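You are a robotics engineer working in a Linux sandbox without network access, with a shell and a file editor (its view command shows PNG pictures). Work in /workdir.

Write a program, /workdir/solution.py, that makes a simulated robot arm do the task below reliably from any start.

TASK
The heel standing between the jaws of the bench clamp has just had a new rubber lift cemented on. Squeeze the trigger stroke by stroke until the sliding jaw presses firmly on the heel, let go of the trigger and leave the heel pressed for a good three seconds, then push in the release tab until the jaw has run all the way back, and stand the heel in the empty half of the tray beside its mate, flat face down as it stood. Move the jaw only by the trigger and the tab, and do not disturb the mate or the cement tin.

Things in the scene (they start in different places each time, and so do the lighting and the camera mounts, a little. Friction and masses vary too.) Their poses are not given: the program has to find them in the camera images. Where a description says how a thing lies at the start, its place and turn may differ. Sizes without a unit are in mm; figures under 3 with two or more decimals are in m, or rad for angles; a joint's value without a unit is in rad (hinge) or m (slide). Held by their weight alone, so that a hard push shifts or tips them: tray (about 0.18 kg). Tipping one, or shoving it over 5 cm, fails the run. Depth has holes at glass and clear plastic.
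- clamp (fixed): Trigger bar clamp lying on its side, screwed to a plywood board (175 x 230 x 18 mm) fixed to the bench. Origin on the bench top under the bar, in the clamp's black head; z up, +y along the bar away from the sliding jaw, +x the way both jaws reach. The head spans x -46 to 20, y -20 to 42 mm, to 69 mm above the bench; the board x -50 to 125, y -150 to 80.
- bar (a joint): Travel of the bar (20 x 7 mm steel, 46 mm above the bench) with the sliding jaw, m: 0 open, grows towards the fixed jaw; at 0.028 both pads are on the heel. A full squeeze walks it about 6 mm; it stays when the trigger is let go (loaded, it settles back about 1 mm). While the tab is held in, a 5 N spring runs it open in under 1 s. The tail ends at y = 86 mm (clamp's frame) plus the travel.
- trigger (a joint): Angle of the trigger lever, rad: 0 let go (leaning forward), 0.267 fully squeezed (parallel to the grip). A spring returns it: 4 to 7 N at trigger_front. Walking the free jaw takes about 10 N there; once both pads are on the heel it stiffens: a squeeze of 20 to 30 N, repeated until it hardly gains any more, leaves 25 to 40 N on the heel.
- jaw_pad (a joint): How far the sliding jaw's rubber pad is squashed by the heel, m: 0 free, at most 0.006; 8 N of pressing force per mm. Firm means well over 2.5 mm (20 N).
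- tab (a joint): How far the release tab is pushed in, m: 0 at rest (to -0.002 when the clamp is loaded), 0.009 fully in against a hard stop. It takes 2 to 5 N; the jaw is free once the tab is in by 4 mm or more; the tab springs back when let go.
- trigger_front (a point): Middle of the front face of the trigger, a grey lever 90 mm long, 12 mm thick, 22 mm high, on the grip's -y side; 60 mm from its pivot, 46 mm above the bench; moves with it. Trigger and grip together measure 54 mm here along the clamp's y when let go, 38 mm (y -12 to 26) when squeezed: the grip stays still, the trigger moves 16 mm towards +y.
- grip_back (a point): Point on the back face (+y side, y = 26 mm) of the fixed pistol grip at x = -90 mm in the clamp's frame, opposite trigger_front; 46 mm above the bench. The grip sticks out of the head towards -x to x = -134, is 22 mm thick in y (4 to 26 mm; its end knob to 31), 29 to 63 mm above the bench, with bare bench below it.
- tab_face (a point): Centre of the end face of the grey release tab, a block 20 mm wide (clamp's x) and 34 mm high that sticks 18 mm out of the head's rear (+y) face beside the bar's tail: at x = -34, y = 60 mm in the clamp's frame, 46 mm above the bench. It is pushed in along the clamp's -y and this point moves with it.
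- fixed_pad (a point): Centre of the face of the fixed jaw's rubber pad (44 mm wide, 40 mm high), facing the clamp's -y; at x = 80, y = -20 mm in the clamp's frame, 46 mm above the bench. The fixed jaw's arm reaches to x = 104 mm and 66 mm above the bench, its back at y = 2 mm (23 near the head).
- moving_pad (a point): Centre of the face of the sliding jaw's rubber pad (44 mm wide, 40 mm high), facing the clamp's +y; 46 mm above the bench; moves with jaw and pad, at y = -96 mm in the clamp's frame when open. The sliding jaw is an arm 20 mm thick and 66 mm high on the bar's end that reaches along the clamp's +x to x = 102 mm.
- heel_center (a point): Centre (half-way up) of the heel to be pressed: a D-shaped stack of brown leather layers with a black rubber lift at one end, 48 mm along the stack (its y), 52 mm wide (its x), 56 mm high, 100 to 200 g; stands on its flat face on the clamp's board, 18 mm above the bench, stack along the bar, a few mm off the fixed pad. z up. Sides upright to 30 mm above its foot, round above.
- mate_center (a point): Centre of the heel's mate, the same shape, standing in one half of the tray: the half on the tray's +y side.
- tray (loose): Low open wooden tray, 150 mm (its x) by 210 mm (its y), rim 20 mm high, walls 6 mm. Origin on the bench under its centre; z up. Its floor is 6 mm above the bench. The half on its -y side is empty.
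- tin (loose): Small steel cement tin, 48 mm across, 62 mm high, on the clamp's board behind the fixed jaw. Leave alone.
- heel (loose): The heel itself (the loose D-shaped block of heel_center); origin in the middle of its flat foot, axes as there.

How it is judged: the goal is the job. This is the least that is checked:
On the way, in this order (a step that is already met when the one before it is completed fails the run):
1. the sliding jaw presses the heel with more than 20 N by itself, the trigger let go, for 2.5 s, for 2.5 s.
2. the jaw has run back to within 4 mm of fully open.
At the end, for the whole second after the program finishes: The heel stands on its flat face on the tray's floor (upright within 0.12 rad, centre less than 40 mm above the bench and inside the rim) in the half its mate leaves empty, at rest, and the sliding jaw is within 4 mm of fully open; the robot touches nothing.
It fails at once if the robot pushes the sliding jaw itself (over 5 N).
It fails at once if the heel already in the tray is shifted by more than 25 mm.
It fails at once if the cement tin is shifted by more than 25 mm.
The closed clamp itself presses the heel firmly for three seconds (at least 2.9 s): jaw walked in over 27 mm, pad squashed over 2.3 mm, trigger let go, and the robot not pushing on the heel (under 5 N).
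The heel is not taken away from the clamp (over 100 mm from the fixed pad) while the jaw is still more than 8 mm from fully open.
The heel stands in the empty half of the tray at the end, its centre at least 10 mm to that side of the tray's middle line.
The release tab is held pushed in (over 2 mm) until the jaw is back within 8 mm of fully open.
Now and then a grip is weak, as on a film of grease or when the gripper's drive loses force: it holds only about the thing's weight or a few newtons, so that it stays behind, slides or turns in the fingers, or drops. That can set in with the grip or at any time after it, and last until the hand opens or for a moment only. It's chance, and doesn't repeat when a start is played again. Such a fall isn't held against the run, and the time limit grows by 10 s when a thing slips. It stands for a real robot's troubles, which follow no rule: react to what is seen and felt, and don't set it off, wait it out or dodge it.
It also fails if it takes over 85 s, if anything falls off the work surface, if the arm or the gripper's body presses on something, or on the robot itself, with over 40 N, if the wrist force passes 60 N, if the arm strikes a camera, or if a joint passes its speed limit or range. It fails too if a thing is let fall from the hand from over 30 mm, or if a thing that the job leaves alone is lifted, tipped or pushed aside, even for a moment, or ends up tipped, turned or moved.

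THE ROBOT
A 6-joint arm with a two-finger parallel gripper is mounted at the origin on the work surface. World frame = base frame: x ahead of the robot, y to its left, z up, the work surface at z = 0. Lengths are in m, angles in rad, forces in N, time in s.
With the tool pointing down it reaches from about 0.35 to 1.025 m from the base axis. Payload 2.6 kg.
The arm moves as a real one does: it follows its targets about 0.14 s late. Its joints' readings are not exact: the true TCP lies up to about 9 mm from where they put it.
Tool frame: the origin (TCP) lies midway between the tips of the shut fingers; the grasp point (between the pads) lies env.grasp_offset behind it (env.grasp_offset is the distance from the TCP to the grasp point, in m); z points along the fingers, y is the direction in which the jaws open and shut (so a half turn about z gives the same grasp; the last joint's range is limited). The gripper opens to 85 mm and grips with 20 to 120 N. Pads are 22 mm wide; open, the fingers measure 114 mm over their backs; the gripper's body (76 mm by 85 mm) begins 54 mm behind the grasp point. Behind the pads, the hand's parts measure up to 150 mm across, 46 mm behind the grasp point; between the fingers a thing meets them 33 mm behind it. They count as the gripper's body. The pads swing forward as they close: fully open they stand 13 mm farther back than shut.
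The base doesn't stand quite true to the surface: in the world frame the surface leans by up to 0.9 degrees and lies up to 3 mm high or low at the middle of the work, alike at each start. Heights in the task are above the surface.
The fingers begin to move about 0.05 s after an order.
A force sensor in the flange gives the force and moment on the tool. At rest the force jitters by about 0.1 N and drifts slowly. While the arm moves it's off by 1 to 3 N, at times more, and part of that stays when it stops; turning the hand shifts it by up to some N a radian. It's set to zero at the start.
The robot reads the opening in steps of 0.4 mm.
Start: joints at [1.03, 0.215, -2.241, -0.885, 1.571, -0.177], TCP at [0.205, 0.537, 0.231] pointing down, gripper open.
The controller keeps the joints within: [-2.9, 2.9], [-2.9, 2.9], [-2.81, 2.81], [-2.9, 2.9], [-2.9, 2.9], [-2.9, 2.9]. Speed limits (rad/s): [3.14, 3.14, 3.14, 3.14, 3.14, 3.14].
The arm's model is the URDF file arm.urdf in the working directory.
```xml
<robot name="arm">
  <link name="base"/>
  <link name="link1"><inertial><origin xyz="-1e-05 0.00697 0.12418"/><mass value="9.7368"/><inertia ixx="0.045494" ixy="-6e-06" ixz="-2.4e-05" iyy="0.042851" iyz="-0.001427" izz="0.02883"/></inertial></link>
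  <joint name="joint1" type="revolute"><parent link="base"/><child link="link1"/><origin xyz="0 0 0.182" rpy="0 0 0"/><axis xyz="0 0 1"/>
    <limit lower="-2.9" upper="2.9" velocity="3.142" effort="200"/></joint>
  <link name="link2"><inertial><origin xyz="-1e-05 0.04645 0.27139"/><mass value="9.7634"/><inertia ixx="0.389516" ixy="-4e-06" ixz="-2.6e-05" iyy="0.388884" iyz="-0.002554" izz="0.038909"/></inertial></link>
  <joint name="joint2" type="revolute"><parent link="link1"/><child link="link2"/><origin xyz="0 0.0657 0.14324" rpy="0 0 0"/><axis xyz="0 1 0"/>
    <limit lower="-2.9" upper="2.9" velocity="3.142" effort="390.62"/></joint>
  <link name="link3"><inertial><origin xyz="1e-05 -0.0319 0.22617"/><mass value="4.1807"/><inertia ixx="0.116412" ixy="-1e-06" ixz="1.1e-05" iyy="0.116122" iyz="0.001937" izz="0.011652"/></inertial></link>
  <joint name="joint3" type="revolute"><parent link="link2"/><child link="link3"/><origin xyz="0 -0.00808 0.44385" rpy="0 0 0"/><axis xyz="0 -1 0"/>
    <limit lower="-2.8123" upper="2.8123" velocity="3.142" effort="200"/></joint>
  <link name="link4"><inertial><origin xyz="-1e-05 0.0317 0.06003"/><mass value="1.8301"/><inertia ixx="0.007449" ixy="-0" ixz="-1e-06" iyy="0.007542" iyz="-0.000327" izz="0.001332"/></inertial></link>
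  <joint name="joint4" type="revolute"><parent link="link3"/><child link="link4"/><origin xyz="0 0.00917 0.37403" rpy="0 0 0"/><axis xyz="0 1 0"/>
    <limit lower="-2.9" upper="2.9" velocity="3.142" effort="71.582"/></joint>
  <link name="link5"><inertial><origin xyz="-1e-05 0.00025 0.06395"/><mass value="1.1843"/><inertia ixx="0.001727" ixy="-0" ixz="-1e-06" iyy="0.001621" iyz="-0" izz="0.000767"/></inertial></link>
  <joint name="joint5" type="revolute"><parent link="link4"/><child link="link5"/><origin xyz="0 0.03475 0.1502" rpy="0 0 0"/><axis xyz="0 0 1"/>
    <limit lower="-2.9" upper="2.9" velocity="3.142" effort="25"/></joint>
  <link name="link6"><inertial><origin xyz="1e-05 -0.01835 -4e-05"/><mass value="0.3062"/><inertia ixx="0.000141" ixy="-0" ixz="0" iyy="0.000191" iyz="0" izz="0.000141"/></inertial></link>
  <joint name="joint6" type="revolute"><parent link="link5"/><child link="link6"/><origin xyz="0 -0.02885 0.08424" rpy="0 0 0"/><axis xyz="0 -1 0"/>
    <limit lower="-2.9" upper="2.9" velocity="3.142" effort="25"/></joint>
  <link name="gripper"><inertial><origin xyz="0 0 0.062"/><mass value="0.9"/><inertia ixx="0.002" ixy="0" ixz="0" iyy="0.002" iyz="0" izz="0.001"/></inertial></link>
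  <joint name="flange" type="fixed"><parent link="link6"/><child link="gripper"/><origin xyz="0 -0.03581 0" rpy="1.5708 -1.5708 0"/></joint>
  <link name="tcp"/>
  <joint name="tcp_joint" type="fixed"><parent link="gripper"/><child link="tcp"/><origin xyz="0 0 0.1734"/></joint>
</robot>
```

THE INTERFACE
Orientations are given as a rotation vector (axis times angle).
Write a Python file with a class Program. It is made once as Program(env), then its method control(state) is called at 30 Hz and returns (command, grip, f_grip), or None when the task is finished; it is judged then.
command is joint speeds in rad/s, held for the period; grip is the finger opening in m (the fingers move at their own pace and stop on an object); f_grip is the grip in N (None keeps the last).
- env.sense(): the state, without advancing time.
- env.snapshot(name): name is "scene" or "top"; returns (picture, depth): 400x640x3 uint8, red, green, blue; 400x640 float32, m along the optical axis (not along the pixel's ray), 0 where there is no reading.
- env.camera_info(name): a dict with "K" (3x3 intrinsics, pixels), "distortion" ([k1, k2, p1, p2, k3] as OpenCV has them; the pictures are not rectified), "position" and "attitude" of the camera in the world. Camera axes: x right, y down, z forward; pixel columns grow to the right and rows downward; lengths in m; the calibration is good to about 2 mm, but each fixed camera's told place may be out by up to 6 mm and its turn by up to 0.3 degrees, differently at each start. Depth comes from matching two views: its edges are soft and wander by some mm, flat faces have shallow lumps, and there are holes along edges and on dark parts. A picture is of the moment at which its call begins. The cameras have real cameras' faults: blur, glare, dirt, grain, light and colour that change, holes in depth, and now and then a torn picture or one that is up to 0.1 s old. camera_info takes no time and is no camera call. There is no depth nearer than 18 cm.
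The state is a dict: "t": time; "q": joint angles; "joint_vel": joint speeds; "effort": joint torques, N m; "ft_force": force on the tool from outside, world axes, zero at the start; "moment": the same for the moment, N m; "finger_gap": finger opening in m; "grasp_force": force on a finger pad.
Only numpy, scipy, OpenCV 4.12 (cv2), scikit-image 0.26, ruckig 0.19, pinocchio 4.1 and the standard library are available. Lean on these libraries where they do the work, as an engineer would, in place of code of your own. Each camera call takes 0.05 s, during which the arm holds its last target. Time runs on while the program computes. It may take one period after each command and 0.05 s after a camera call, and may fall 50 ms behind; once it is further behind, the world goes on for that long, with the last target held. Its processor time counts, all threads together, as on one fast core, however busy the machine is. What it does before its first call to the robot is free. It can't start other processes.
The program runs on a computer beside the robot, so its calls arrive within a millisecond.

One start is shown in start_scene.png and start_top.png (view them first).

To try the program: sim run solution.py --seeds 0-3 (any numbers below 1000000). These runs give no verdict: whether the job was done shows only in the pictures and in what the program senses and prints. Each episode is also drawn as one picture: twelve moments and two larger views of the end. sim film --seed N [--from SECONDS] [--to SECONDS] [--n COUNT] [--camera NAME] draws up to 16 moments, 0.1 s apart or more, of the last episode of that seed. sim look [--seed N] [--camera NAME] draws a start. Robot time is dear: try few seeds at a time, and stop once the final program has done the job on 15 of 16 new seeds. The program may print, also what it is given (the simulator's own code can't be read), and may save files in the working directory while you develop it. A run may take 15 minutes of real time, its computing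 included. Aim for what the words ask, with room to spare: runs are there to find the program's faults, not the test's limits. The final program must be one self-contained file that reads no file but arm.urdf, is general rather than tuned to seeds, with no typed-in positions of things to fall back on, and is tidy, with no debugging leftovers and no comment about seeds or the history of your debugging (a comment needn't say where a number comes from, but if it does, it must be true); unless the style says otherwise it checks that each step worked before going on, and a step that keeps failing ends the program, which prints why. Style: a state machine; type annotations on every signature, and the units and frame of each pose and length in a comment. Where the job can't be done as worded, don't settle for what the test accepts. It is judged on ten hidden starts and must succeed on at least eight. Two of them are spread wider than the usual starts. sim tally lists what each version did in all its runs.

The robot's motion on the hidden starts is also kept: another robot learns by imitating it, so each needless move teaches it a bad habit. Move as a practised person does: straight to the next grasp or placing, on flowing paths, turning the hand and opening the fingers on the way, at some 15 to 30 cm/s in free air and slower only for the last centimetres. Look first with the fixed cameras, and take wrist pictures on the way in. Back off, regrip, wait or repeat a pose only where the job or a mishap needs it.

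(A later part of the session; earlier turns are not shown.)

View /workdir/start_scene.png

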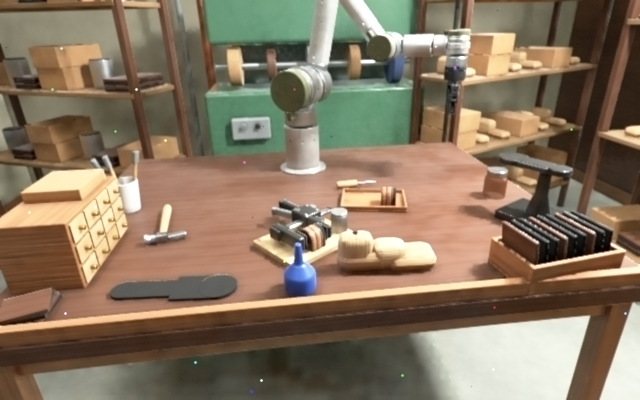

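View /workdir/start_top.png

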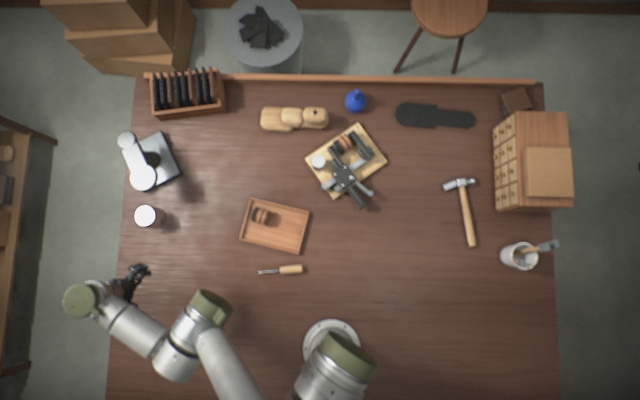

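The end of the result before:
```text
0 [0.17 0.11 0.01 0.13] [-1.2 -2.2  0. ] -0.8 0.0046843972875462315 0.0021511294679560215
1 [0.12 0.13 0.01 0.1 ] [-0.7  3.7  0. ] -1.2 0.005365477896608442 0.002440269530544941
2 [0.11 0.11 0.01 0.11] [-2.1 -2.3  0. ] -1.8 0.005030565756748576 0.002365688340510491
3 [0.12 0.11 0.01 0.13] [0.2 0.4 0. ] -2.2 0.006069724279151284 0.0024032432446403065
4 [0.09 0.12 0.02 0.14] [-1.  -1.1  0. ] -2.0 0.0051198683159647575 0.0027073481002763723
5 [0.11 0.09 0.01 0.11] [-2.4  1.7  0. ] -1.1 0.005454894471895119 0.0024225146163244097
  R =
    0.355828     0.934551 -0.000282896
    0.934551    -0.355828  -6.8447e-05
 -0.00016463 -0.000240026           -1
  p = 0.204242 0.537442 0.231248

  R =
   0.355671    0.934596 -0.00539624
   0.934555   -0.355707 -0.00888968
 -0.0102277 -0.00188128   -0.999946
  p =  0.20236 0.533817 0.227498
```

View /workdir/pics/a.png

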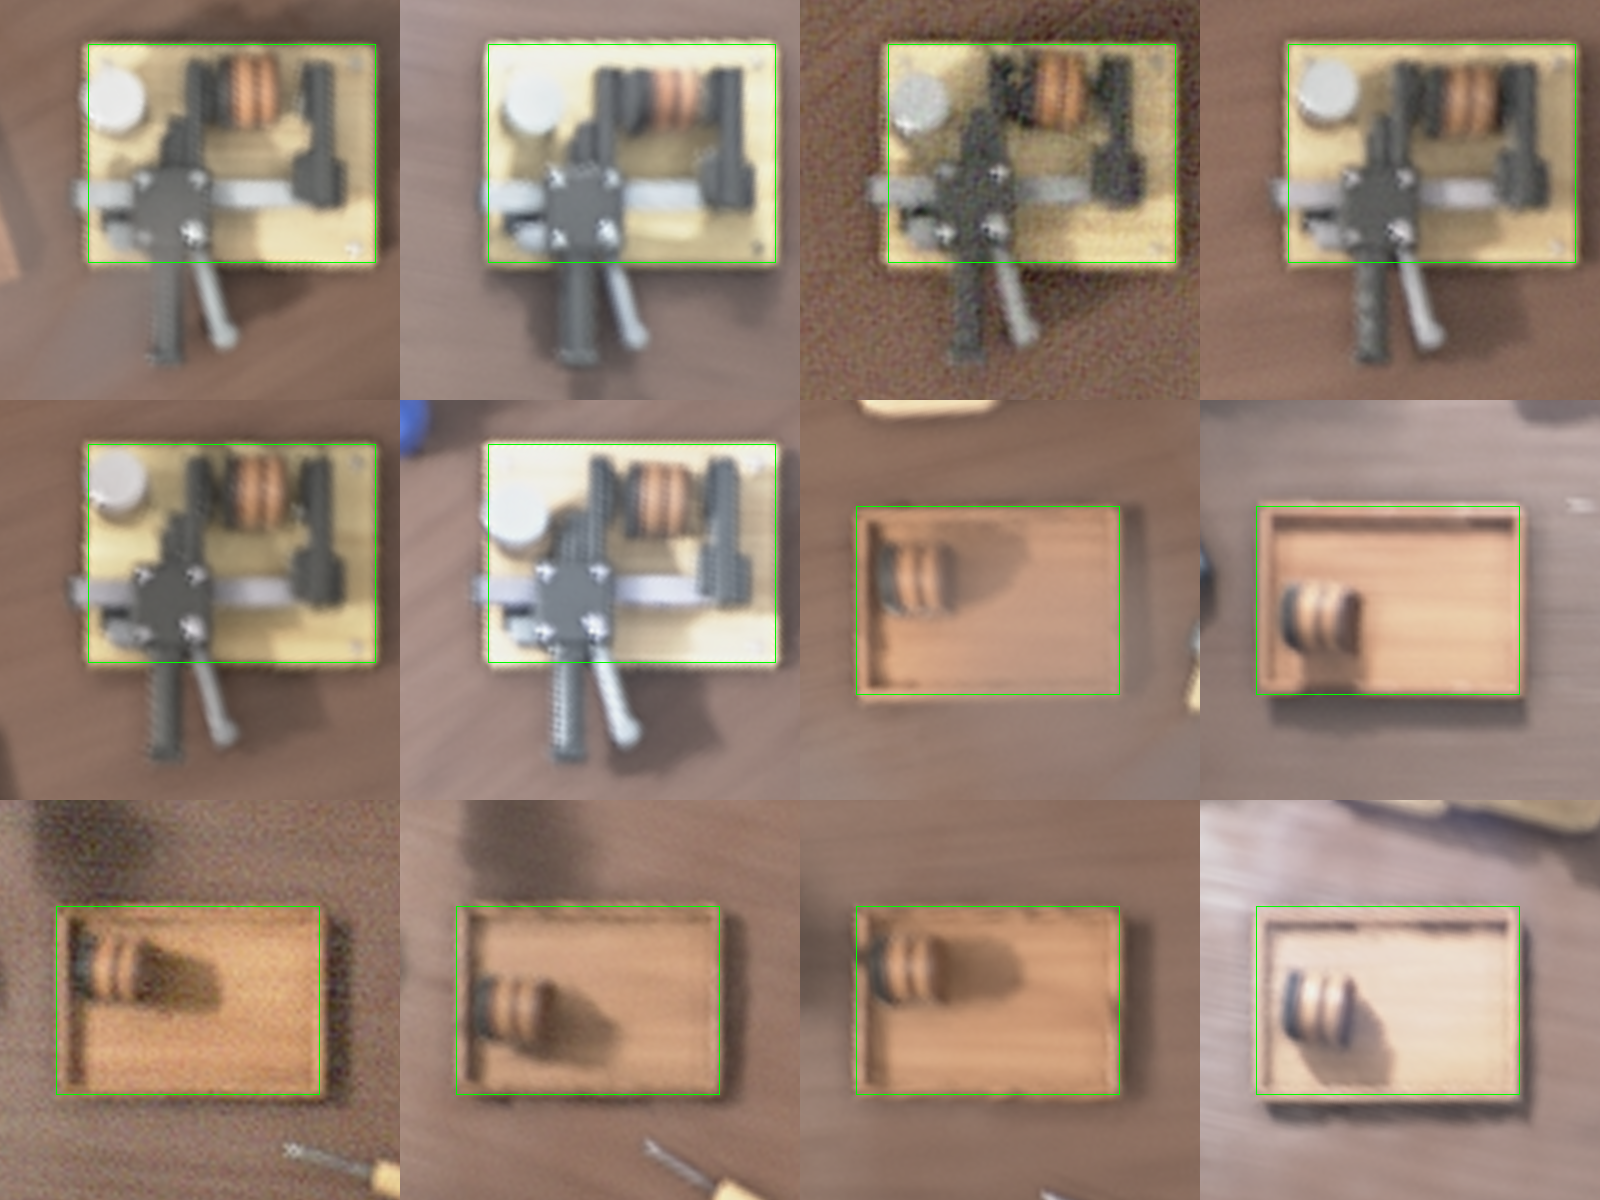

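```bash
cd /workdir; cat > p2.py <<'E'

# ---------------------------------------------------------------- motion

TRAVEL_SPEED = 0.28  # m/s, in free air
NEAR_SPEED = 0.15  # m/s, beside things
GUARDED_SPEED = 0.06  # m/s, where the fingers could meet something
TURN_SPEED = 1.6  # rad/s, of the hand
JOINT_SPEED = 2.5  # rad/s
JOINT_RANGE = 2.75  # rad
BLEND = np.hanning(15)[1:-1] / np.hanning(15).sum()  # rounds corners and speed changes over 0.4 s


def pointing_down(yaw: float) -> Rotation:
    """Tool attitude (bench frame) with the fingers down and the tool's x axis at yaw (rad)."""
    return Rotation.from_euler("xz", [np.pi, yaw])


@dataclass(frozen=True)
class Waypoint:
    """A pose of the hand and the speed at which to go there."""
    position: Array  # TCP, m, bench frame
    turn: Rotation  # tool attitude, bench frame
    gap: float  # m, finger opening
    speed: float = TRAVEL_SPEED  # m/s


def flowing_path(waypoints: Sequence[Waypoint]) -> list[Waypoint]:
    """One pose per control period along the waypoints, from rest to rest without stops between."""
    times, rows = [0.0], [np.r_[waypoints[0].position, waypoints[0].turn.as_quat(), waypoints[0].gap]]
    for a, b in zip(waypoints, waypoints[1:]):
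        times.append(times[-1] + max(np.linalg.norm(b.position - a.position) / b.speed,
                                     (a.turn.inv() * b.turn).magnitude() / TURN_SPEED, 1e-3))
        quat = b.turn.as_quat()
        rows.append(np.r_[b.position, quat if quat @ rows[-1][3:7] >= 0 else -quat, b.gap])
    ticks = DT * np.arange(2 - len(BLEND), times[-1] / DT + len(BLEND))
    samples = np.array([np.convolve(np.interp(ticks, times, column), BLEND, "valid")
                        for column in np.transpose(rows)]).T
    return [Waypoint(row[:3], Rotation.from_quat(row[3:7]), row[7]) for row in samples]


class Failure(Exception):
    """The job cannot go on; the message says why."""


class Arm:
    """Cartesian control of the arm and gripper in the bench frame."""

    def __init__(self) -> None:
        self.model = pin.buildModelFromUrdf("arm.urdf")
        self.data = self.model.createData()
        self.tcp = self.model.getFrameId("tcp")
        self.state: dict = {}
        self.joints = np.zeros(6)  # rad, the controller's target
        self.target = Waypoint(np.zeros(3), Rotation.identity(), 0.0)  # the pose last commanded
        self.grip_force = 20.0  # N

    def update(self, state: dict) -> None:
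        """Take in this period's readings; the first ones also set the target."""
        if not self.state:
            self.joints = np.array(state["q"])
            self.target = Waypoint(*self._forward(self.joints), state["finger_gap"])
        self.state = state

    @property
    def position(self) -> Array:
        """TCP by the joints' readings: m, bench frame."""
        return self._forward(np.asarray(self.state["q"]))[0]

    @property
    def force(self) -> Array:
        """Force on the tool: N, bench frame."""
        return BENCH_TURN.T @ self.state["ft_force"]

    @property
    def gap(self) -> float:
        """Finger opening, m."""
        return self.state["finger_gap"]

    def _forward(self, joints: Array) -> tuple[Array, Rotation]:
        """TCP position (m) and tool attitude in the bench frame for joint angles (rad)."""
        pin.framesForwardKinematics(self.model, self.data, joints)
        pose = self.data.oMf[self.tcp]
        return BENCH_TURN.T @ (pose.translation - BENCH_ORIGIN), Rotation.from_matrix(BENCH_TURN.T @ pose.rotation)

    def _inverse(self, goal: Waypoint, joints: Array) -> Optional[Array]:
        """Joint angles (rad) near the given ones that reach the goal, or None."""
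        wanted = pin.SE3(BENCH_TURN @ goal.turn.as_matrix(), BENCH_TURN @ goal.position + BENCH_ORIGIN)
        for _ in range(40):
            pin.framesForwardKinematics(self.model, self.data, joints)
            error = pin.log6(self.data.oMf[self.tcp].actInv(wanted)).vector
            if np.linalg.norm(error) < 1e-6:
                return joints if np.abs(joints).max() < JOINT_RANGE else None
            jacobian = pin.computeFrameJacobian(self.model, self.data, joints, self.tcp)
            step = np.linalg.lstsq(jacobian, error, rcond=1e-4)[0]
            joints = joints + step / max(1.0, np.abs(step).max() / 0.3)
        return None

    def command(self, goal: Waypoint) -> Command:
        """The command that takes the controller's target to the goal within this period."""
        joints = self._inverse(goal, self.joints)
        if joints is None:
            raise Failure("a pose is out of the arm's reach")
        speeds = (joints - self.joints) / DT
        speeds /= max(1.0, np.abs(speeds).max() / JOINT_SPEED)
        self.joints, self.target = self.joints + speeds * DT, goal
        return speeds, float(goal.gap), self.grip_force

    def hold(self, seconds: float) -> Steps:
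        """Keep the present target."""
        for _ in range(round(seconds / DT)):
            yield self.command(self.target)

    def move(self, *waypoints: Waypoint, until: Callable[[], bool] = bool, settle: float = 0.0) -> Steps:
        """Follow the waypoints and stay for settle (s); True if `until` stopped the move early."""
        for pose in flowing_path([self.target, *waypoints]) + [waypoints[-1]] * round(settle / DT):
            if until():
                return True
            yield self.command(pose)
        return False

E
cat > probe_tail.py <<'E'
import pickle
class Program:
    def __init__(s,env):
        s.env=env; s.arm=Arm(); s.g=s.run(); s.log=[]; s.tag=''
    def control(s,st):
        s.arm.update(st)
        c=next(s.g,None)
        a=s.arm; C=s.clamp
        s.log.append((s.tag,np.r_[st['t'],C.to_local(a.target.position)*1000,C.to_local(a.position)*1000,a.force@turn_z(C.yaw),a.target.gap*1000,a.gap*1000,st['grasp_force']]))
        if c is None: pickle.dump(s.log,open('data/log_%d.pkl'%(C.x*1000),'wb')); print(C)
        return c
    def touch(s,start,d,turn,L):
        a=s.arm;C=s.clamp
        yield from a.hold(.3)
        f0=a.force; w=turn_z(C.yaw)@d
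        hit=yield from a.move(Waypoint(C.to_bench(np.array(start)+np.array(d)*L),turn,0,.012),until=lambda:-(a.force-f0)@w>4)
        print(s.tag,hit,np.round(C.to_local(a.position)*1000,1))
        yield from a.move(Waypoint(C.to_bench(start),turn,0))
    def run(s):
        a=s.arm
        c=Camera(s.env,'top'); v=c.look(4); H=height_map(v.points)
        f,er=CLAMP_RELIEF.find(v.points,H); C=s.clamp=snap_to_board(c,v,snap_to_board(c,v,f))
        T=pointing_down(C.yaw); W=lambda p,g,sp=.28,T=T:Waypoint(C.to_bench(p),T,g,sp)
        s.tag='go'
        yield from a.move(W([-.012,.01,.13],0),W([-.012,.01,.082],0,.1))
        s.tag='z head (69)'
        yield from s.touch([-.012,.01,.082],[0,0,-1],T,.026)
        yield from a.move(W([-.012,.01,.1],0),W([-.165,.015,.1],0),W([-.165,.015,.04],0,.1))
        s.tag='x grip end (-145)'
        yield from s.touch([-.165,.015,.04],[1,0,0],T,.035)
        yield from a.move(W([-.165,.06,.04],0),W([-.09,.06,.04],0,.1))
        s.tag='y grip back (40.5)'
        yield from s.touch([-.09,.06,.04],[0,-1,0],T,.035)
        s.tag='go'
        yield from a.move(W([-.09,.06,.1],0),W([-.09,-.002,.1],.085,.08),W([-.09,-.002,.025],.085,.06),settle=.3)
        s.tag='centre'; a.grip_force=26; f0=a.force; y=-.002; g=.085
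        for k in range(60):
            F=(a.force-f0)@C.axis(1)
            y+=np.clip(F*.002,-.03,.03)*DT; g=max(g-.04*DT,.03)
            yield a.command(W([-.09,y,.025],g))
        yb=y+a.gap/2; print('yb',yb,a.gap)
        for n in range(7):
            s.tag='open%d'%n
            gs=.03+(.066-.03)*(1-np.cos(np.linspace(0,2*np.pi,36)))/2
            gs=np.r_[[.03]*2,gs,[.03]*10]
            for k in range(len(gs)-2):
                gg=np.clip(gs[k+2],max(a.gap-.005,.038),.06)
                if gs[k]<.031: gg=a.gap
                yield a.command(W([-.09,yb-gg/2,.025],gs[k]))
            print(n,a.gap,a.state['grasp_force'],(a.force-f0)@C.axis(1))
E
cat p1.py p2.py probe_tail.py > probe.py; sim run probe.py --seeds 0
cat > sl.py <<'E'
import pickle,sys
L=pickle.load(open(sys.argv[1],'rb')); a,b,st=float(sys.argv[2]),float(sys.argv[3]),int(sys.argv[4])
for t,r in [l for l in L if a<=l[1][0]<=b][::st]: print(t[:8],'%.2f'%r[0],'|'.join(' '.join('%.1f'%x for x in r[i:i+3]) for i in range(1,len(r),3)))
E
```

```text
seed 0: stopped at 7.12 s: the program stopped with an error, or used up its computing time (7.12 s, 0.19 s of it while the program computed)
  peaks (forces smoothed over 0.04 s; joint_speed as a share of its limit): {'wrist_N': 29.63, 'joint_speed': 0.21}
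  printed:
    Traceback (most recent call last):
      File "/workdir/probe.py", line 374, in control
        c=next(s.g,None)
      File "/workdir/probe.py", line 395, in run
        yield from a.move(W([-.012,.01,.1],0),W([-.165,.015,.1],0),W([-.165,.015,.04],0,.1))
      File "/workdir/probe.py", line 365, in move
        yield self.command(pose)
              ~~~~~~~~~~~~^^^^^^
      File "/workdir/probe.py", line 349, in command
        raise Failure("a pose is out of the arm's reach")
    program.Failure: a pose is out of the arm's reach
    z head (69) True [-7.3 11.  63.5]
seed 0 drawn, picture: /workdir/pics/film_7_0.png
1 run
```

```bash
cd /workdir; sed -i 's/^JOINT_RANGE = .*/JOINT_RANGE = np.array([2.88, 2.88, 2.80, 2.88, 2.88, 2.88])  # rad/; s/np.abs(joints).max() < JOINT_RANGE/(np.abs(joints) < JOINT_RANGE).all()/' p2.py
python3 - <<'E'
s=open('probe_tail.py').read()
s=s.replace("        c=next(s.g,None)\n","        try: c=next(s.g,None)\n        except Failure as e: c=None; print(e,s.arm.joints)\n")
s=s.replace("st['grasp_force']]","st['grasp_force'],(st['q']-a.joints)*1000]")
open('probe_tail.py','w').write(s)
E
cat p1.py p2.py probe_tail.py > probe.py; sim run probe.py --seeds 4; python3 sl.py data/log_58*.pkl 0 26 5
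python3 - <<'E'
exec(open('p1.py').read()+open('p2.py').read())
a=Arm(); q=np.array([1.03, 0.215, -2.241, -0.885, 1.571, -0.177])
for z in(.025,.12):
  for r in(.6,.45,.4,.38,.36,.35,.34,.33): print(z,r,a._inverse(Waypoint(np.array([r,0,z]),pointing_down(0),0),q),a._inverse(Waypoint(np.array([r,0,z]),pointing_down(1.57),0),q))
E
```

```text
seed 4: ran (32.36 s, 0.19 s of it while the program computed)
  peaks (forces smoothed over 0.04 s; joint_speed as a share of its limit): {'wrist_N': 43.12, 'joint_speed': 0.23}
  printed:
    z head (69) True [-7.2 10.4 62.6]
    x grip end (-145) True [-143.3   15.5   41.8]
    y grip back (40.5) True [-85.   38.3  43. ]
    yb 0.022697292660777774 0.037442
    0 0.037828 22.13970422744751 11.07126954975547
    1 0.037828 21.482978761196136 10.57793556400152
    2 0.042846 22.414723367546685 10.957593337494151
    3 0.04825 22.16499317670241 8.285145183231409
    4 0.04825 22.16628174763173 6.6211190092342225
    5 0.04825 22.266398908104748 7.0982743475305465
    6 0.04825 22.28436815086752 7.4332417474936925
    Frame(x=np.float64(0.5843741025984536), y=np.float64(-0.02988739206350838), yaw=np.float64(-0.30806379453831756))
seed 4 drawn, picture: /workdir/pics/film_8_4.png
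1 run
go 0.00 -537.0 420.9 224.9|-537.1 421.0 225.0|0.0 0.0 0.0|85.3 85.3 0.0|0.1 0.0 0.1|0.1 0.0 -0.0
go 0.56 -529.6 415.1 223.6|-537.1 421.0 225.0|0.1 0.0 -0.1|84.1 84.9 0.0|15.5 6.7 15.5|8.7 0.0 -4.2
go 0.72 -500.7 392.5 218.4|-528.9 417.9 226.8|-1.4 1.2 -0.2|79.4 81.8 0.0|62.1 22.6 60.6|30.0 0.3 -16.0
go 0.89 -464.3 364.0 211.8|-500.4 396.0 221.5|0.7 2.6 0.1|73.5 76.4 0.0|85.0 23.8 69.9|38.4 0.2 -18.0
go 1.06 -427.9 335.6 205.2|-464.0 368.1 215.3|-0.1 2.5 0.8|67.6 70.3 0.0|91.7 16.1 62.7|38.5 0.2 -16.0
go 1.23 -391.6 307.1 198.6|-427.2 339.7 209.0|-0.3 1.6 -0.2|61.7 64.5 0.0|96.5 6.9 53.5|37.9 0.4 -13.7
go 1.39 -355.2 278.6 192.1|-390.5 311.3 202.6|-0.8 3.1 -2.1|55.8 58.7 0.0|100.2 -3.1 43.5|37.3 0.5 -12.1
go 1.56 -318.8 250.1 185.5|-353.7 282.8 196.8|-0.6 1.1 -1.2|49.8 52.5 0.0|102.2 -15.1 32.5|36.7 0.7 -11.5
go 1.73 -282.4 221.7 178.9|-316.3 255.0 193.1|-0.3 1.6 -0.9|43.9 46.7 0.0|102.5 -30.7 21.3|34.4 0.8 -12.2
go 1.89 -246.0 193.2 172.3|-279.5 226.3 186.5|-0.0 4.1 -0.0|38.0 40.9 0.0|100.7 -39.7 9.1|31.2 1.0 -14.2
go 2.06 -209.7 164.7 165.7|-242.8 197.5 179.8|-0.4 4.7 1.7|32.1 34.7 0.0|96.9 -46.6 -3.4|25.7 1.1 -17.4
go 2.23 -173.3 136.2 159.2|-209.5 166.8 170.6|-2.2 4.1 0.1|26.2 28.9 0.0|91.8 -51.3 -22.2|19.0 1.1 -21.4
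go 2.39 -136.9 107.7 152.6|-172.7 138.3 164.3|-1.0 4.6 -0.9|20.3 23.2 0.0|85.4 -54.5 -33.8|9.9 1.1 -25.9
go 2.56 -100.5 79.3 146.0|-136.3 109.7 157.7|-1.1 4.5 -0.4|14.4 17.0 0.0|78.6 -56.1 -45.2|0.6 1.0 -30.3
go 2.73 -64.1 50.8 139.4|-99.8 81.1 151.1|-2.0 6.3 0.1|8.5 11.2 0.0|71.5 -57.0 -55.9|-9.1 0.9 -34.5
go 2.89 -29.8 23.9 132.3|-61.7 52.8 146.2|-1.5 7.5 1.4|2.9 5.4 0.0|61.4 -57.6 -61.5|-20.7 0.7 -36.1
go 3.06 -13.2 10.9 120.2|-27.6 25.9 139.1|0.6 5.9 -0.9|0.2 1.2 0.0|29.3 -57.2 -32.2|7.1 0.4 -20.8
go 3.23 -12.0 10.0 103.9|-11.8 12.0 123.9|0.9 6.9 -0.3|0.0 0.0 0.0|3.4 -53.6 1.0|46.2 0.4 -4.1
go 3.39 -12.0 10.0 88.7|-9.0 10.9 106.8|0.7 7.3 0.1|0.0 0.0 0.0|0.8 -46.9 5.3|44.2 0.6 -0.6
go 3.56 -12.0 10.0 82.3|-8.3 11.0 91.5|-0.1 6.9 0.1|0.0 0.0 0.0|0.8 -20.4 5.7|18.3 0.6 -0.2
z head ( 3.73 -12.0 10.0 82.0|-8.0 11.0 85.0|-0.3 6.8 0.3|0.0 0.0 0.0|0.8 -1.6 5.9|-1.0 0.6 -0.1
z head ( 3.89 -12.0 10.0 82.0|-7.3 10.7 85.3|-0.7 7.0 0.3|0.0 0.0 0.0|0.2 -0.7 6.0|-4.5 0.6 -0.0
z head ( 4.06 -12.0 10.0 81.9|-7.2 10.6 85.3|-0.8 7.2 0.1|0.0 0.0 0.0|-0.1 -0.8 6.0|-4.4 0.6 -0.0
z head ( 4.22 -12.0 10.0 81.1|-7.2 10.4 85.3|-0.4 6.9 0.4|0.0 0.0 0.0|-0.1 -3.3 5.9|-1.9 -0.1 -0.0
z head ( 4.39 -12.0 10.0 79.2|-7.2 10.4 84.2|-0.6 6.7 0.0|0.0 0.0 0.0|-0.1 -5.6 5.9|0.6 -0.1 -0.0
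z head ( 4.56 -12.0 10.0 77.2|-7.3 10.4 82.1|-0.7 7.2 -0.3|0.0 0.0 0.0|-0.2 -6.0 5.9|1.3 -0.1 -0.0
z head ( 4.72 -12.0 10.0 75.2|-7.4 10.4 80.1|-0.4 6.9 0.1|0.0 0.0 0.0|-0.2 -5.9 5.8|1.3 -0.1 -0.0
z head ( 4.89 -12.0 10.0 73.2|-7.4 10.4 78.1|-0.4 7.1 0.4|0.0 0.0 0.0|-0.1 -6.0 5.7|1.3 -0.1 0.0
z head ( 5.06 -12.0 10.0 71.2|-7.5 10.4 76.0|-0.7 7.2 -0.1|0.0 0.0 0.0|-0.1 -6.0 5.5|1.3 -0.1 -0.0
z head ( 5.22 -12.0 10.0 69.2|-7.6 10.3 74.0|-0.1 7.1 -0.0|0.0 0.0 0.0|-0.2 -6.1 5.3|1.3 -0.1 0.0
z head ( 5.39 -12.0 10.0 67.2|-7.6 10.3 71.9|-1.1 6.7 0.3|0.0 0.0 0.0|-0.1 -6.1 5.2|1.3 -0.1 0.0
z head ( 5.56 -12.0 10.0 65.2|-7.3 10.4 70.1|-0.6 7.2 0.1|0.0 0.0 0.0|-0.1 -6.1 5.8|1.2 -0.1 0.0
z head ( 5.72 -12.0 10.0 63.2|-7.3 10.4 68.1|-0.5 6.9 0.5|0.0 0.0 0.0|-0.1 -6.1 5.7|1.2 -0.1 0.0
z head ( 5.89 -12.0 10.0 61.2|-7.3 10.4 66.1|-0.7 6.6 -0.0|0.0 0.0 0.0|-0.1 -6.1 5.6|1.2 -0.1 0.0
z head ( 6.06 -12.0 10.0 59.2|-7.3 10.4 64.1|-0.4 7.1 -0.3|0.0 0.0 0.0|-0.1 -6.1 5.6|1.1 -0.1 0.0
z head ( 6.22 -12.0 10.0 58.4|-7.2 10.4 62.6|-6.1 6.0 7.8|0.0 0.0 3.7|-0.0 -3.4 5.3|-3.0 -0.3 0.0
z head ( 6.39 -12.0 10.0 68.9|-7.2 10.4 62.5|-17.7 3.6 22.5|0.0 0.0 11.1|0.2 29.4 6.4|-36.2 -0.7 -0.0
z head ( 6.56 -12.0 10.0 81.1|-7.8 10.3 68.1|-0.7 7.3 -0.8|0.0 0.0 0.0|-0.2 45.5 7.8|-45.1 -0.1 -0.0
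z head ( 6.72 -12.0 10.0 82.4|-5.5 10.7 83.8|-0.7 7.3 0.4|0.0 0.0 0.0|0.1 8.6 8.1|-16.1 -0.1 -0.0
z head ( 6.89 -17.9 10.2 91.0|-6.4 10.5 85.7|-0.0 7.1 -0.6|0.0 0.0 0.0|-1.5 30.3 23.0|-19.1 -0.1 -1.4
z head ( 7.06 -50.3 11.3 99.6|-13.0 9.8 94.4|1.0 6.4 0.4|0.0 0.0 0.0|-9.9 49.2 88.7|26.7 -0.1 -7.7
z head ( 7.22 -96.6 12.8 100.0|-44.7 9.3 102.1|-0.0 6.0 0.3|0.0 0.0 0.0|-18.5 26.7 126.4|90.5 -0.3 -13.3
z head ( 7.39 -140.9 14.2 99.2|-89.8 10.9 102.8|-0.1 6.1 0.1|0.0 0.0 0.0|-21.0 4.7 123.4|110.2 -0.5 -15.7
z head ( 7.56 -163.2 14.9 90.5|-132.8 12.7 102.1|-1.5 7.1 -0.1|0.0 0.0 0.0|-14.7 -51.4 71.1|112.5 -0.5 -9.8
z head ( 7.72 -165.0 15.0 74.4|-153.5 13.9 96.6|-0.8 7.1 0.5|0.0 0.0 0.0|-6.1 -97.6 17.1|96.8 -0.5 -1.8
z head ( 7.89 -165.0 15.0 57.8|-156.4 14.0 80.9|0.4 7.6 -0.0|0.0 0.0 0.0|-5.0 -100.6 5.4|87.8 -0.6 -0.1
z head ( 8.06 -165.0 15.0 44.1|-158.3 13.7 63.3|0.2 6.7 0.1|0.0 0.0 0.0|-5.1 -83.1 -0.3|68.5 -0.6 0.1
z head ( 8.22 -165.0 15.0 40.1|-160.3 13.3 48.6|-0.1 7.3 -0.2|0.0 0.0 0.0|-5.2 -34.3 0.8|26.0 -0.6 0.1
x grip e 8.39 -165.0 15.0 40.0|-160.0 14.1 43.5|-0.9 7.2 -0.1|0.0 0.0 0.0|-3.5 -8.1 4.5|1.9 -0.6 0.1
x grip e 8.56 -165.0 15.0 40.0|-160.0 15.1 42.7|-0.6 6.8 -0.1|0.0 0.0 0.0|-1.2 -3.5 5.4|-2.8 -0.6 0.1
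x grip e 8.72 -164.9 15.0 40.0|-160.3 15.5 42.2|-0.4 6.6 0.1|0.0 0.0 0.0|-0.2 -1.3 5.4|-4.4 -0.6 0.1
x grip e 8.89 -163.7 15.0 40.0|-160.2 15.6 41.9|-0.5 6.4 0.2|0.0 0.0 0.0|0.4 1.4 3.1|-9.2 -0.5 0.5
x grip e 9.06 -161.8 15.0 40.0|-158.5 15.8 42.2|-0.7 6.4 0.2|0.0 0.0 0.0|1.1 4.6 1.1|-17.4 -0.6 1.2
x grip e 9.22 -159.8 15.0 40.0|-158.0 15.9 40.5|-0.2 6.6 0.8|0.0 0.0 0.0|1.8 7.8 0.8|-16.0 -0.5 1.9
x grip e 9.39 -157.8 15.0 40.0|-156.2 16.2 40.5|-0.7 6.7 0.4|0.0 0.0 0.0|2.5 6.8 0.8|-14.4 -0.5 2.6
x grip e 9.56 -155.8 15.0 40.0|-153.9 16.5 41.4|-0.6 6.3 0.5|0.0 0.0 0.0|3.1 4.4 0.8|-13.5 -0.5 3.1
x grip e 9.72 -153.8 15.0 40.0|-151.6 16.3 41.7|-0.6 6.7 -0.1|0.0 0.0 0.0|2.4 3.3 0.8|-13.0 -0.5 1.7
x grip e 9.89 -151.8 15.0 40.0|-149.4 15.8 41.8|-0.8 6.1 0.3|0.0 0.0 0.0|1.3 3.0 0.7|-12.7 -0.5 1.2
x grip e 10.06 -149.8 15.0 40.0|-147.3 15.5 41.8|-1.0 6.8 -0.4|0.0 0.0 0.0|0.7 2.8 0.7|-12.5 -0.5 0.9
x grip e 10.22 -147.8 15.0 40.0|-145.3 15.5 41.8|-0.9 7.2 0.1|0.0 0.0 0.0|0.5 2.7 0.7|-12.4 -0.5 0.8
x grip e 10.39 -145.8 15.0 40.0|-143.3 15.5 41.8|-3.3 6.3 1.4|0.0 0.0 1.7|0.5 2.6 0.7|-12.2 -0.4 0.7
x grip e 10.56 -150.2 15.0 40.0|-143.2 15.5 41.7|-12.4 4.7 9.8|0.0 0.0 5.8|-0.9 -5.9 13.1|10.9 -0.6 -1.2
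x grip e 10.72 -162.4 15.0 40.0|-143.4 15.3 42.8|-1.3 6.1 -1.9|0.0 0.0 0.1|-5.5 -22.5 40.2|50.1 -0.6 -5.4
x grip e 10.89 -165.0 15.0 40.0|-154.0 14.1 43.2|-1.6 7.0 0.2|0.0 0.0 0.0|-5.5 -11.0 18.0|14.7 -0.6 -4.7
x grip e 11.06 -165.0 20.6 40.0|-159.0 14.6 42.0|-0.4 7.0 0.3|0.0 0.0 0.0|-15.7 1.9 2.4|-10.8 -0.7 -14.4
x grip e 11.22 -162.7 46.4 40.0|-161.9 21.4 41.3|-1.5 5.1 1.5|0.0 0.0 0.0|-56.6 22.5 -30.5|-61.9 -1.3 -54.0
x grip e 11.39 -151.0 59.7 40.0|-160.8 45.8 39.4|-2.1 7.4 -0.6|0.0 0.0 0.0|-25.4 26.6 -41.9|-72.6 0.3 -26.3
x grip e 11.56 -134.4 60.0 40.0|-149.7 60.0 39.8|-1.5 7.1 -0.4|0.0 0.0 0.0|7.5 19.6 -39.7|-64.6 0.6 3.8
x grip e 11.72 -117.7 60.0 40.0|-134.8 63.2 39.6|-0.6 7.7 -0.0|0.0 0.0 0.0|14.6 15.4 -39.9|-60.1 0.7 12.0
x grip e 11.89 -101.4 60.0 40.0|-118.3 63.6 39.4|-2.0 6.1 0.9|0.0 0.0 0.0|14.5 11.7 -39.3|-55.0 0.7 11.6
x grip e 12.06 -91.3 60.0 40.0|-99.5 62.5 41.0|-0.9 6.4 -0.1|0.0 0.0 0.0|8.1 5.1 -22.2|-35.4 0.7 6.6
x grip e 12.22 -90.0 60.0 40.0|-88.1 61.5 42.1|-0.4 6.9 -0.5|0.0 0.0 0.0|1.7 1.3 -0.1|-11.6 0.7 2.0
y grip b 12.39 -90.0 60.0 40.0|-86.1 61.0 42.1|-0.7 6.9 0.4|0.0 0.0 0.0|0.1 0.4 4.7|-5.4 0.7 0.6
y grip b 12.56 -90.0 60.0 40.0|-85.8 61.0 42.2|-0.7 7.0 -0.0|0.0 0.0 0.0|-0.1 0.1 5.3|-4.7 0.7 0.2
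y grip b 12.72 -90.0 59.6 40.0|-85.6 61.1 42.3|-0.8 7.2 0.3|0.0 0.0 0.0|0.6 -0.0 6.1|-4.2 0.7 0.9
y grip b 12.89 -90.0 58.0 40.0|-85.4 60.7 42.3|-0.8 7.4 0.0|0.0 0.0 0.0|2.8 -0.2 7.8|-2.3 0.7 2.9
y grip b 13.06 -90.0 56.0 40.0|-84.8 59.2 42.3|-1.2 6.8 0.1|0.0 0.0 0.0|3.7 -0.3 9.9|-0.0 0.8 3.8
y grip b 13.22 -90.0 54.0 40.0|-84.0 57.4 42.3|-0.5 7.1 0.2|0.0 0.0 0.0|3.7 -0.5 12.0|2.2 0.8 3.9
y grip b 13.39 -90.0 52.0 40.0|-84.7 55.2 42.5|-0.8 7.7 0.4|0.0 0.0 0.0|3.7 -0.7 9.9|0.1 0.8 3.9
y grip b 13.56 -90.0 50.0 40.0|-85.0 53.2 42.6|-0.6 7.1 -0.2|0.0 0.0 0.0|3.8 -0.9 8.8|-1.2 0.9 3.9
y grip b 13.72 -90.0 48.0 40.0|-85.1 51.1 42.8|-0.6 7.3 0.1|0.0 0.0 0.0|3.8 -1.1 8.3|-1.8 0.9 3.9
y grip b 13.89 -90.0 46.0 40.0|-85.1 49.0 42.9|-0.4 7.4 -0.2|0.0 0.0 0.0|3.8 -1.3 8.1|-2.1 0.2 3.9
y grip b 14.06 -90.0 44.0 40.0|-85.0 47.0 43.0|-0.6 7.2 0.1|0.0 0.0 0.0|3.8 -1.5 8.0|-2.2 0.2 3.9
y grip b 14.22 -90.0 42.0 40.0|-85.0 45.0 43.1|-0.3 7.3 -0.1|0.0 0.0 0.0|3.8 -1.7 8.0|-2.3 0.3 4.0
y grip b 14.39 -90.0 40.0 40.0|-84.9 42.8 43.2|-0.7 7.2 -0.1|0.0 0.0 0.0|3.8 -1.9 7.9|-2.3 -0.3 4.0
y grip b 14.56 -90.0 38.0 40.0|-84.8 40.8 43.3|-0.3 7.1 0.4|0.0 0.0 0.0|3.8 -2.1 7.9|-2.4 -0.3 4.0
y grip b 14.72 -90.0 36.0 40.0|-84.9 38.8 43.2|-0.5 7.2 -0.1|0.0 0.0 0.0|3.8 -1.8 8.0|-2.5 -0.2 4.0
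y grip b 14.89 -90.0 35.2 40.0|-85.0 38.3 43.0|0.2 14.1 0.6|0.0 -0.0 3.7|2.8 -0.8 7.3|-4.4 3.4 1.6
y grip b 15.06 -90.0 46.0 40.0|-85.1 38.2 43.0|1.0 16.5 0.2|0.0 -0.0 4.9|-19.0 0.6 -4.0|-17.5 4.4 -21.1
y grip b 15.22 -90.0 59.0 40.0|-86.7 43.6 42.0|-0.3 6.2 -0.6|0.0 0.0 0.0|-30.4 2.2 -13.4|-25.0 -1.2 -28.2
go 15.39 -90.0 60.0 40.4|-86.0 57.1 41.7|-0.2 6.8 0.6|0.0 0.0 0.0|-6.7 3.4 1.4|-11.5 -1.0 -6.7
go 15.56 -90.0 60.0 54.9|-87.0 59.7 40.8|-0.2 6.2 -0.5|0.0 0.0 0.0|-1.4 54.7 9.4|-50.5 -1.1 -1.4
go 15.72 -90.0 57.7 88.1|-85.4 60.1 55.3|-0.1 6.1 -1.1|3.1 0.8 0.0|3.1 122.2 15.2|-111.6 -1.2 3.6
go 15.89 -90.0 47.8 99.8|-83.0 60.6 89.6|-0.3 6.7 1.0|16.8 8.5 0.0|22.2 53.9 20.2|-49.5 -0.8 22.7
go 16.06 -90.0 34.5 100.0|-83.3 51.5 103.6|-1.3 6.3 0.6|35.0 25.1 0.0|30.9 6.8 23.0|-1.7 -0.6 28.7
go 16.23 -90.0 21.1 100.0|-86.5 36.2 101.0|-1.4 7.1 -0.1|53.3 43.6 0.0|28.8 4.6 19.9|9.8 -0.5 28.3
go 16.39 -90.0 8.0 99.9|-86.2 21.9 101.3|-0.6 7.1 0.3|71.3 61.8 0.0|26.9 3.0 18.3|9.4 -0.2 27.4
go 16.56 -90.0 -0.7 96.3|-85.5 8.6 102.0|-0.6 6.0 -0.1|83.1 78.7 0.0|17.8 -11.5 14.3|16.9 -0.1 18.7
go 16.73 -90.0 -2.0 87.4|-83.2 0.5 102.6|-0.1 6.6 0.6|85.0 84.9 0.0|3.7 -40.6 8.9|30.6 -0.1 4.6
go 16.89 -90.0 -2.0 77.4|-84.4 -1.5 91.7|-1.1 6.6 0.2|85.0 84.9 0.0|0.0 -42.6 6.2|35.1 -0.0 0.5
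go 17.06 -90.0 -2.0 67.4|-85.1 -1.5 80.2|-0.6 7.2 0.2|85.0 84.9 0.0|0.0 -39.9 5.1|34.1 -0.0 0.1
go 17.23 -90.0 -2.0 57.4|-85.8 -1.6 69.6|0.1 6.1 0.3|85.0 84.9 0.0|0.1 -39.2 3.2|32.8 -0.0 0.0
go 17.39 -90.0 -2.0 47.4|-86.9 -1.7 59.1|0.1 6.7 0.8|85.0 84.9 0.0|0.1 -38.9 0.2|31.5 -0.0 0.0
go 17.56 -90.0 -2.0 37.4|-87.0 -1.7 49.1|-0.9 7.5 0.7|85.0 84.9 0.0|0.1 -38.6 -1.0|30.1 -0.0 0.0
go 17.73 -90.0 -2.0 28.5|-85.9 -1.6 39.4|-0.0 7.4 0.1|85.0 84.9 0.0|0.1 -34.1 0.5|25.2 -0.0 0.0
go 17.89 -90.0 -2.0 25.1|-85.8 -1.6 30.5|-1.0 7.4 -0.0|85.0 84.9 0.0|0.0 -13.5 3.5|8.1 -0.0 0.0
go 18.06 -90.0 -2.0 25.0|-85.6 -1.8 27.2|-0.5 6.4 0.4|85.0 84.9 0.0|-0.4 -1.0 5.6|-3.0 -0.0 0.0
go 18.23 -90.0 -2.0 25.0|-85.2 -1.7 27.4|-0.2 6.3 0.4|85.0 84.9 0.0|-0.3 -0.4 5.9|-4.7 -0.0 0.0
centre 18.39 -90.0 -2.0 25.0|-85.2 -1.7 27.3|-0.2 6.2 0.2|81.0 84.1 0.0|-0.3 -0.4 5.9|-4.7 -0.0 0.0
centre 18.56 -90.0 -2.1 25.0|-85.2 -1.7 27.3|-0.3 6.2 0.2|74.3 77.6 0.0|-0.2 -0.4 5.9|-4.6 -0.0 0.1
centre 18.73 -90.0 -2.1 25.0|-85.2 -1.7 27.3|-0.2 6.2 0.1|67.7 70.6 0.0|-0.1 -0.4 5.9|-4.6 -0.0 0.2
centre 18.89 -90.0 -2.1 25.0|-85.2 -1.7 27.3|-0.3 6.0 0.5|61.0 64.1 0.0|-0.1 -0.3 6.0|-4.6 -0.0 0.2
centre 19.06 -90.0 -2.4 25.0|-85.3 -2.1 27.1|-0.6 3.0 1.4|54.3 57.5 0.9|0.3 0.2 6.1|-4.5 -1.5 0.7
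centre 19.23 -90.0 -1.7 25.0|-85.3 -0.4 27.5|-5.0 14.3 7.1|47.7 51.0 10.7|-0.0 -0.1 5.4|-6.5 3.7 -1.1
centre 19.39 -90.0 2.8 25.0|-85.2 3.0 28.3|-9.4 24.7 16.9|41.0 44.8 17.7|-7.4 0.0 1.6|-12.8 14.2 -10.3
centre 19.56 -90.0 7.6 25.0|-85.0 6.2 28.9|-19.2 19.5 30.2|34.3 38.2 19.7|-10.3 0.6 -0.7|-18.3 13.2 -14.7
centre 19.73 -90.0 8.2 25.0|-84.9 6.2 28.7|-21.3 3.4 28.6|30.0 37.4 22.7|-5.9 0.9 0.7|-16.9 1.4 -6.0
centre 19.89 -90.0 6.8 25.0|-84.9 6.2 28.6|-22.4 2.0 29.5|30.0 37.4 22.7|-2.1 0.5 2.4|-14.6 -0.5 -1.4
centre 20.06 -90.0 5.3 25.0|-84.9 6.2 28.6|-22.3 1.9 29.1|30.0 37.4 22.7|0.8 0.2 3.6|-13.1 -0.5 1.6
centre 20.23 -90.0 4.1 25.0|-84.9 6.2 28.6|-22.8 4.1 29.7|30.0 37.4 23.3|2.9 -0.1 4.6|-11.9 0.3 3.9
open0 20.39 -90.0 4.0 25.0|-84.9 6.2 28.6|-23.8 7.7 30.1|30.0 37.4 24.5|2.4 -0.1 4.6|-11.7 1.9 2.0
open0 20.56 -90.0 1.5 25.0|-84.9 6.2 28.6|-23.5 8.1 29.8|36.8 37.4 24.6|7.4 -0.5 6.6|-9.2 2.1 6.6
open0 20.73 -90.0 -6.3 25.0|-84.1 3.2 27.4|-1.2 10.3 -4.4|52.0 43.6 4.4|16.7 -0.1 14.2|0.7 2.8 13.9
open0 20.89 -90.0 -7.3 25.0|-83.1 -4.4 27.5|-0.5 8.6 -1.2|64.2 59.1 0.6|3.9 0.0 11.5|-2.2 1.6 3.9
open0 21.06 -90.0 -7.3 25.0|-84.2 -7.0 27.5|-1.3 7.0 -0.1|64.2 66.0 0.0|-0.6 -0.2 7.6|-4.6 0.3 0.3
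open0 21.23 -90.0 -4.3 25.0|-84.3 -4.4 28.3|-5.2 24.2 9.0|52.0 59.1 4.5|-4.7 -0.4 4.5|-9.8 7.6 -6.2
open0 21.39 -90.0 1.1 25.0|-84.2 1.3 30.0|-11.0 26.1 30.9|36.8 48.2 21.0|-9.6 -0.9 0.2|-19.0 18.6 -15.7
open0 21.56 -90.0 3.0 25.0|-84.3 5.5 30.6|-10.2 24.4 34.5|30.0 39.4 21.9|-4.3 -0.8 0.3|-21.6 16.8 -8.7
open0 21.73 -90.0 3.8 25.0|-84.3 6.3 30.7|-11.1 17.8 34.3|30.0 37.8 22.3|-2.5 -0.7 0.4|-22.1 13.3 -5.4
open1 21.89 -90.0 3.8 25.0|-84.3 6.3 30.6|-12.4 17.3 35.0|30.0 37.8 22.1|-2.0 -0.6 0.6|-21.9 12.1 -4.2
open1 22.06 -90.0 3.0 25.0|-84.3 6.3 30.6|-12.4 17.2 35.4|34.4 37.8 22.1|-0.3 -0.8 1.3|-21.2 12.1 -2.5
open1 22.23 -90.0 -4.8 25.0|-84.4 4.8 29.5|4.4 12.5 8.1|48.8 40.9 6.9|14.7 -0.7 8.6|-11.0 7.6 12.9
open1 22.39 -90.0 -7.3 25.0|-84.5 -3.0 27.8|-0.3 10.2 -2.2|62.6 56.4 1.4|6.6 0.2 8.6|-6.0 2.4 5.6
open1 22.56 -90.0 -7.3 25.0|-84.4 -7.3 27.8|-0.6 6.5 -0.0|65.4 65.6 0.0|-0.2 -0.2 6.5|-6.7 -1.5 0.6
open1 22.73 -90.0 -5.5 25.0|-84.4 -5.6 28.3|-3.4 19.0 6.5|55.1 61.4 3.0|-2.8 -0.4 4.9|-9.4 3.5 -3.7
open1 22.89 -90.0 0.3 25.0|-84.1 0.5 29.9|-11.0 26.0 30.8|39.5 49.8 20.8|-9.8 -1.1 0.6|-17.7 18.7 -15.2
open1 23.06 -90.0 1.7 25.0|-84.3 4.2 30.5|-6.8 24.2 33.2|30.3 42.1 21.5|-4.1 -1.2 0.7|-20.1 16.8 -8.0
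open1 23.23 -90.0 3.6 25.0|-84.4 6.1 30.6|-10.0 21.3 37.6|30.0 38.2 21.7|-3.4 -0.9 0.5|-21.1 15.1 -7.1
open2 23.39 -90.0 3.8 25.0|-84.4 6.3 30.5|-11.6 16.9 39.8|30.0 37.8 21.5|-2.1 -1.1 0.9|-20.4 12.3 -4.7
open2 23.56 -90.0 3.7 25.0|-84.4 6.3 30.5|-12.3 16.7 40.7|32.5 37.8 21.4|-1.7 -1.1 1.0|-20.2 11.9 -4.1
open2 23.73 -90.0 -3.3 25.0|-84.4 5.7 30.1|-1.0 13.0 25.4|45.6 39.0 16.2|12.5 -2.2 7.1|-11.7 9.8 9.3
open2 23.89 -90.0 -7.3 25.0|-85.4 -1.5 27.0|-0.1 9.9 -3.7|60.4 53.3 2.3|9.5 0.2 9.3|-1.9 3.1 8.2
open2 24.06 -90.0 -7.3 25.0|-85.6 -7.1 26.8|-0.2 6.3 0.5|65.9 64.8 0.0|0.3 -0.2 6.2|-2.7 -1.4 0.9
open2 24.23 -90.0 -6.5 25.0|-85.5 -6.5 27.0|-2.6 14.0 3.5|57.9 63.3 1.7|-1.6 -0.2 5.4|-4.0 1.7 -1.7
open2 24.39 -90.0 -0.5 25.0|-85.2 -0.3 28.7|-14.5 28.2 28.6|42.4 51.3 20.8|-9.8 -0.7 0.5|-13.6 18.8 -13.9
open2 24.56 -90.0 2.8 25.0|-85.3 2.9 29.5|-6.2 21.1 28.7|31.1 44.8 21.7|-8.0 -0.8 -1.2|-18.3 15.0 -11.5
open2 24.73 -90.0 1.3 25.0|-85.5 3.8 29.5|-8.9 17.9 31.9|30.0 42.8 22.6|-1.5 -0.8 0.7|-16.7 11.7 -3.7
open2 24.89 -90.0 1.3 25.0|-85.5 3.8 29.5|-9.8 17.0 31.4|30.0 42.8 22.2|-1.3 -0.9 0.8|-16.5 11.4 -3.7
open3 25.06 -90.0 3.7 25.0|-85.5 3.8 29.5|-10.0 17.5 31.8|31.1 42.8 22.5|-6.3 -0.4 -1.2|-19.0 11.6 -8.7
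open3 25.23 -90.0 -1.7 25.0|-85.5 4.1 29.5|-11.2 13.7 32.9|42.4 42.1 21.2|6.6 -1.4 3.5|-13.5 8.8 4.9
open3 25.39 -90.0 -7.3 25.0|-85.7 0.1 27.6|3.0 9.7 2.2|57.9 50.2 4.8|12.0 -0.0 8.3|-4.7 4.9 11.3
open3 25.56 -90.0 -7.3 25.0|-85.3 -6.6 27.1|-0.3 4.4 -1.4|65.9 63.7 0.7|1.2 -0.1 6.4|-4.1 -1.2 1.5
open3 25.73 -90.0 -7.0 25.0|-85.0 -7.2 27.3|-1.3 8.8 1.2|60.4 64.5 1.0|-0.9 -0.2 6.1|-4.7 -0.5 -0.4
open3 25.89 -90.0 -1.8 25.0|-84.7 -1.7 28.7|-6.8 29.5 22.1|45.6 54.0 14.1|-8.6 -0.6 2.1|-12.5 16.0 -11.1
0.025 0.6 [-0.16995147  0.79830273 -2.23196929 -1.4498764   1.57056576 -0.16995406] [-0.16995194  0.7983045  -2.23196968 -1.44988155  1.57057    -1.73995453]
0.025 0.45 [-0.22714255  0.85713603 -2.63666151 -1.91343078  1.57001745 -0.22714251] [-0.22714318  0.85713913 -2.63666166 -1.91343678  1.57002185 -1.79714315]
0.025 0.4 [-0.25594885  0.98120812 -2.76912061 -2.16998838  1.56974213 -0.25594751] [-0.25594959  0.98121214 -2.76912055 -2.16999496  1.5697466  -1.82594825]
0.025 0.38 None None
0.025 0.36 None None
0.025 0.35 None None
0.025 0.34 None None
0.025 0.33 None None
0.12 0.6 [-0.16991462  0.53390391 -2.2399515  -1.19346012  1.57056638 -0.16991717] [-0.16991569  0.53390708 -2.23995176 -1.1934662   1.57057034 -1.73991827]
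0.12 0.45 [-0.22697568  0.40908849 -2.64983972 -1.47856132  1.57001905 -0.22697565] [-0.22697701  0.40909295 -2.64984145 -1.47857025  1.57002344 -1.79697698]
0.12 0.4 [-0.25569267  0.40144541 -2.7868683  -1.60797308  1.56974458 -0.25569134] [-0.25569391  0.40144772 -2.7868688  -1.60797852  1.56974904 -1.82569259]
0.12 0.38 None None
0.12 0.36 None None
0.12 0.35 None None
0.12 0.34 None None
0.12 0.33 None None
```

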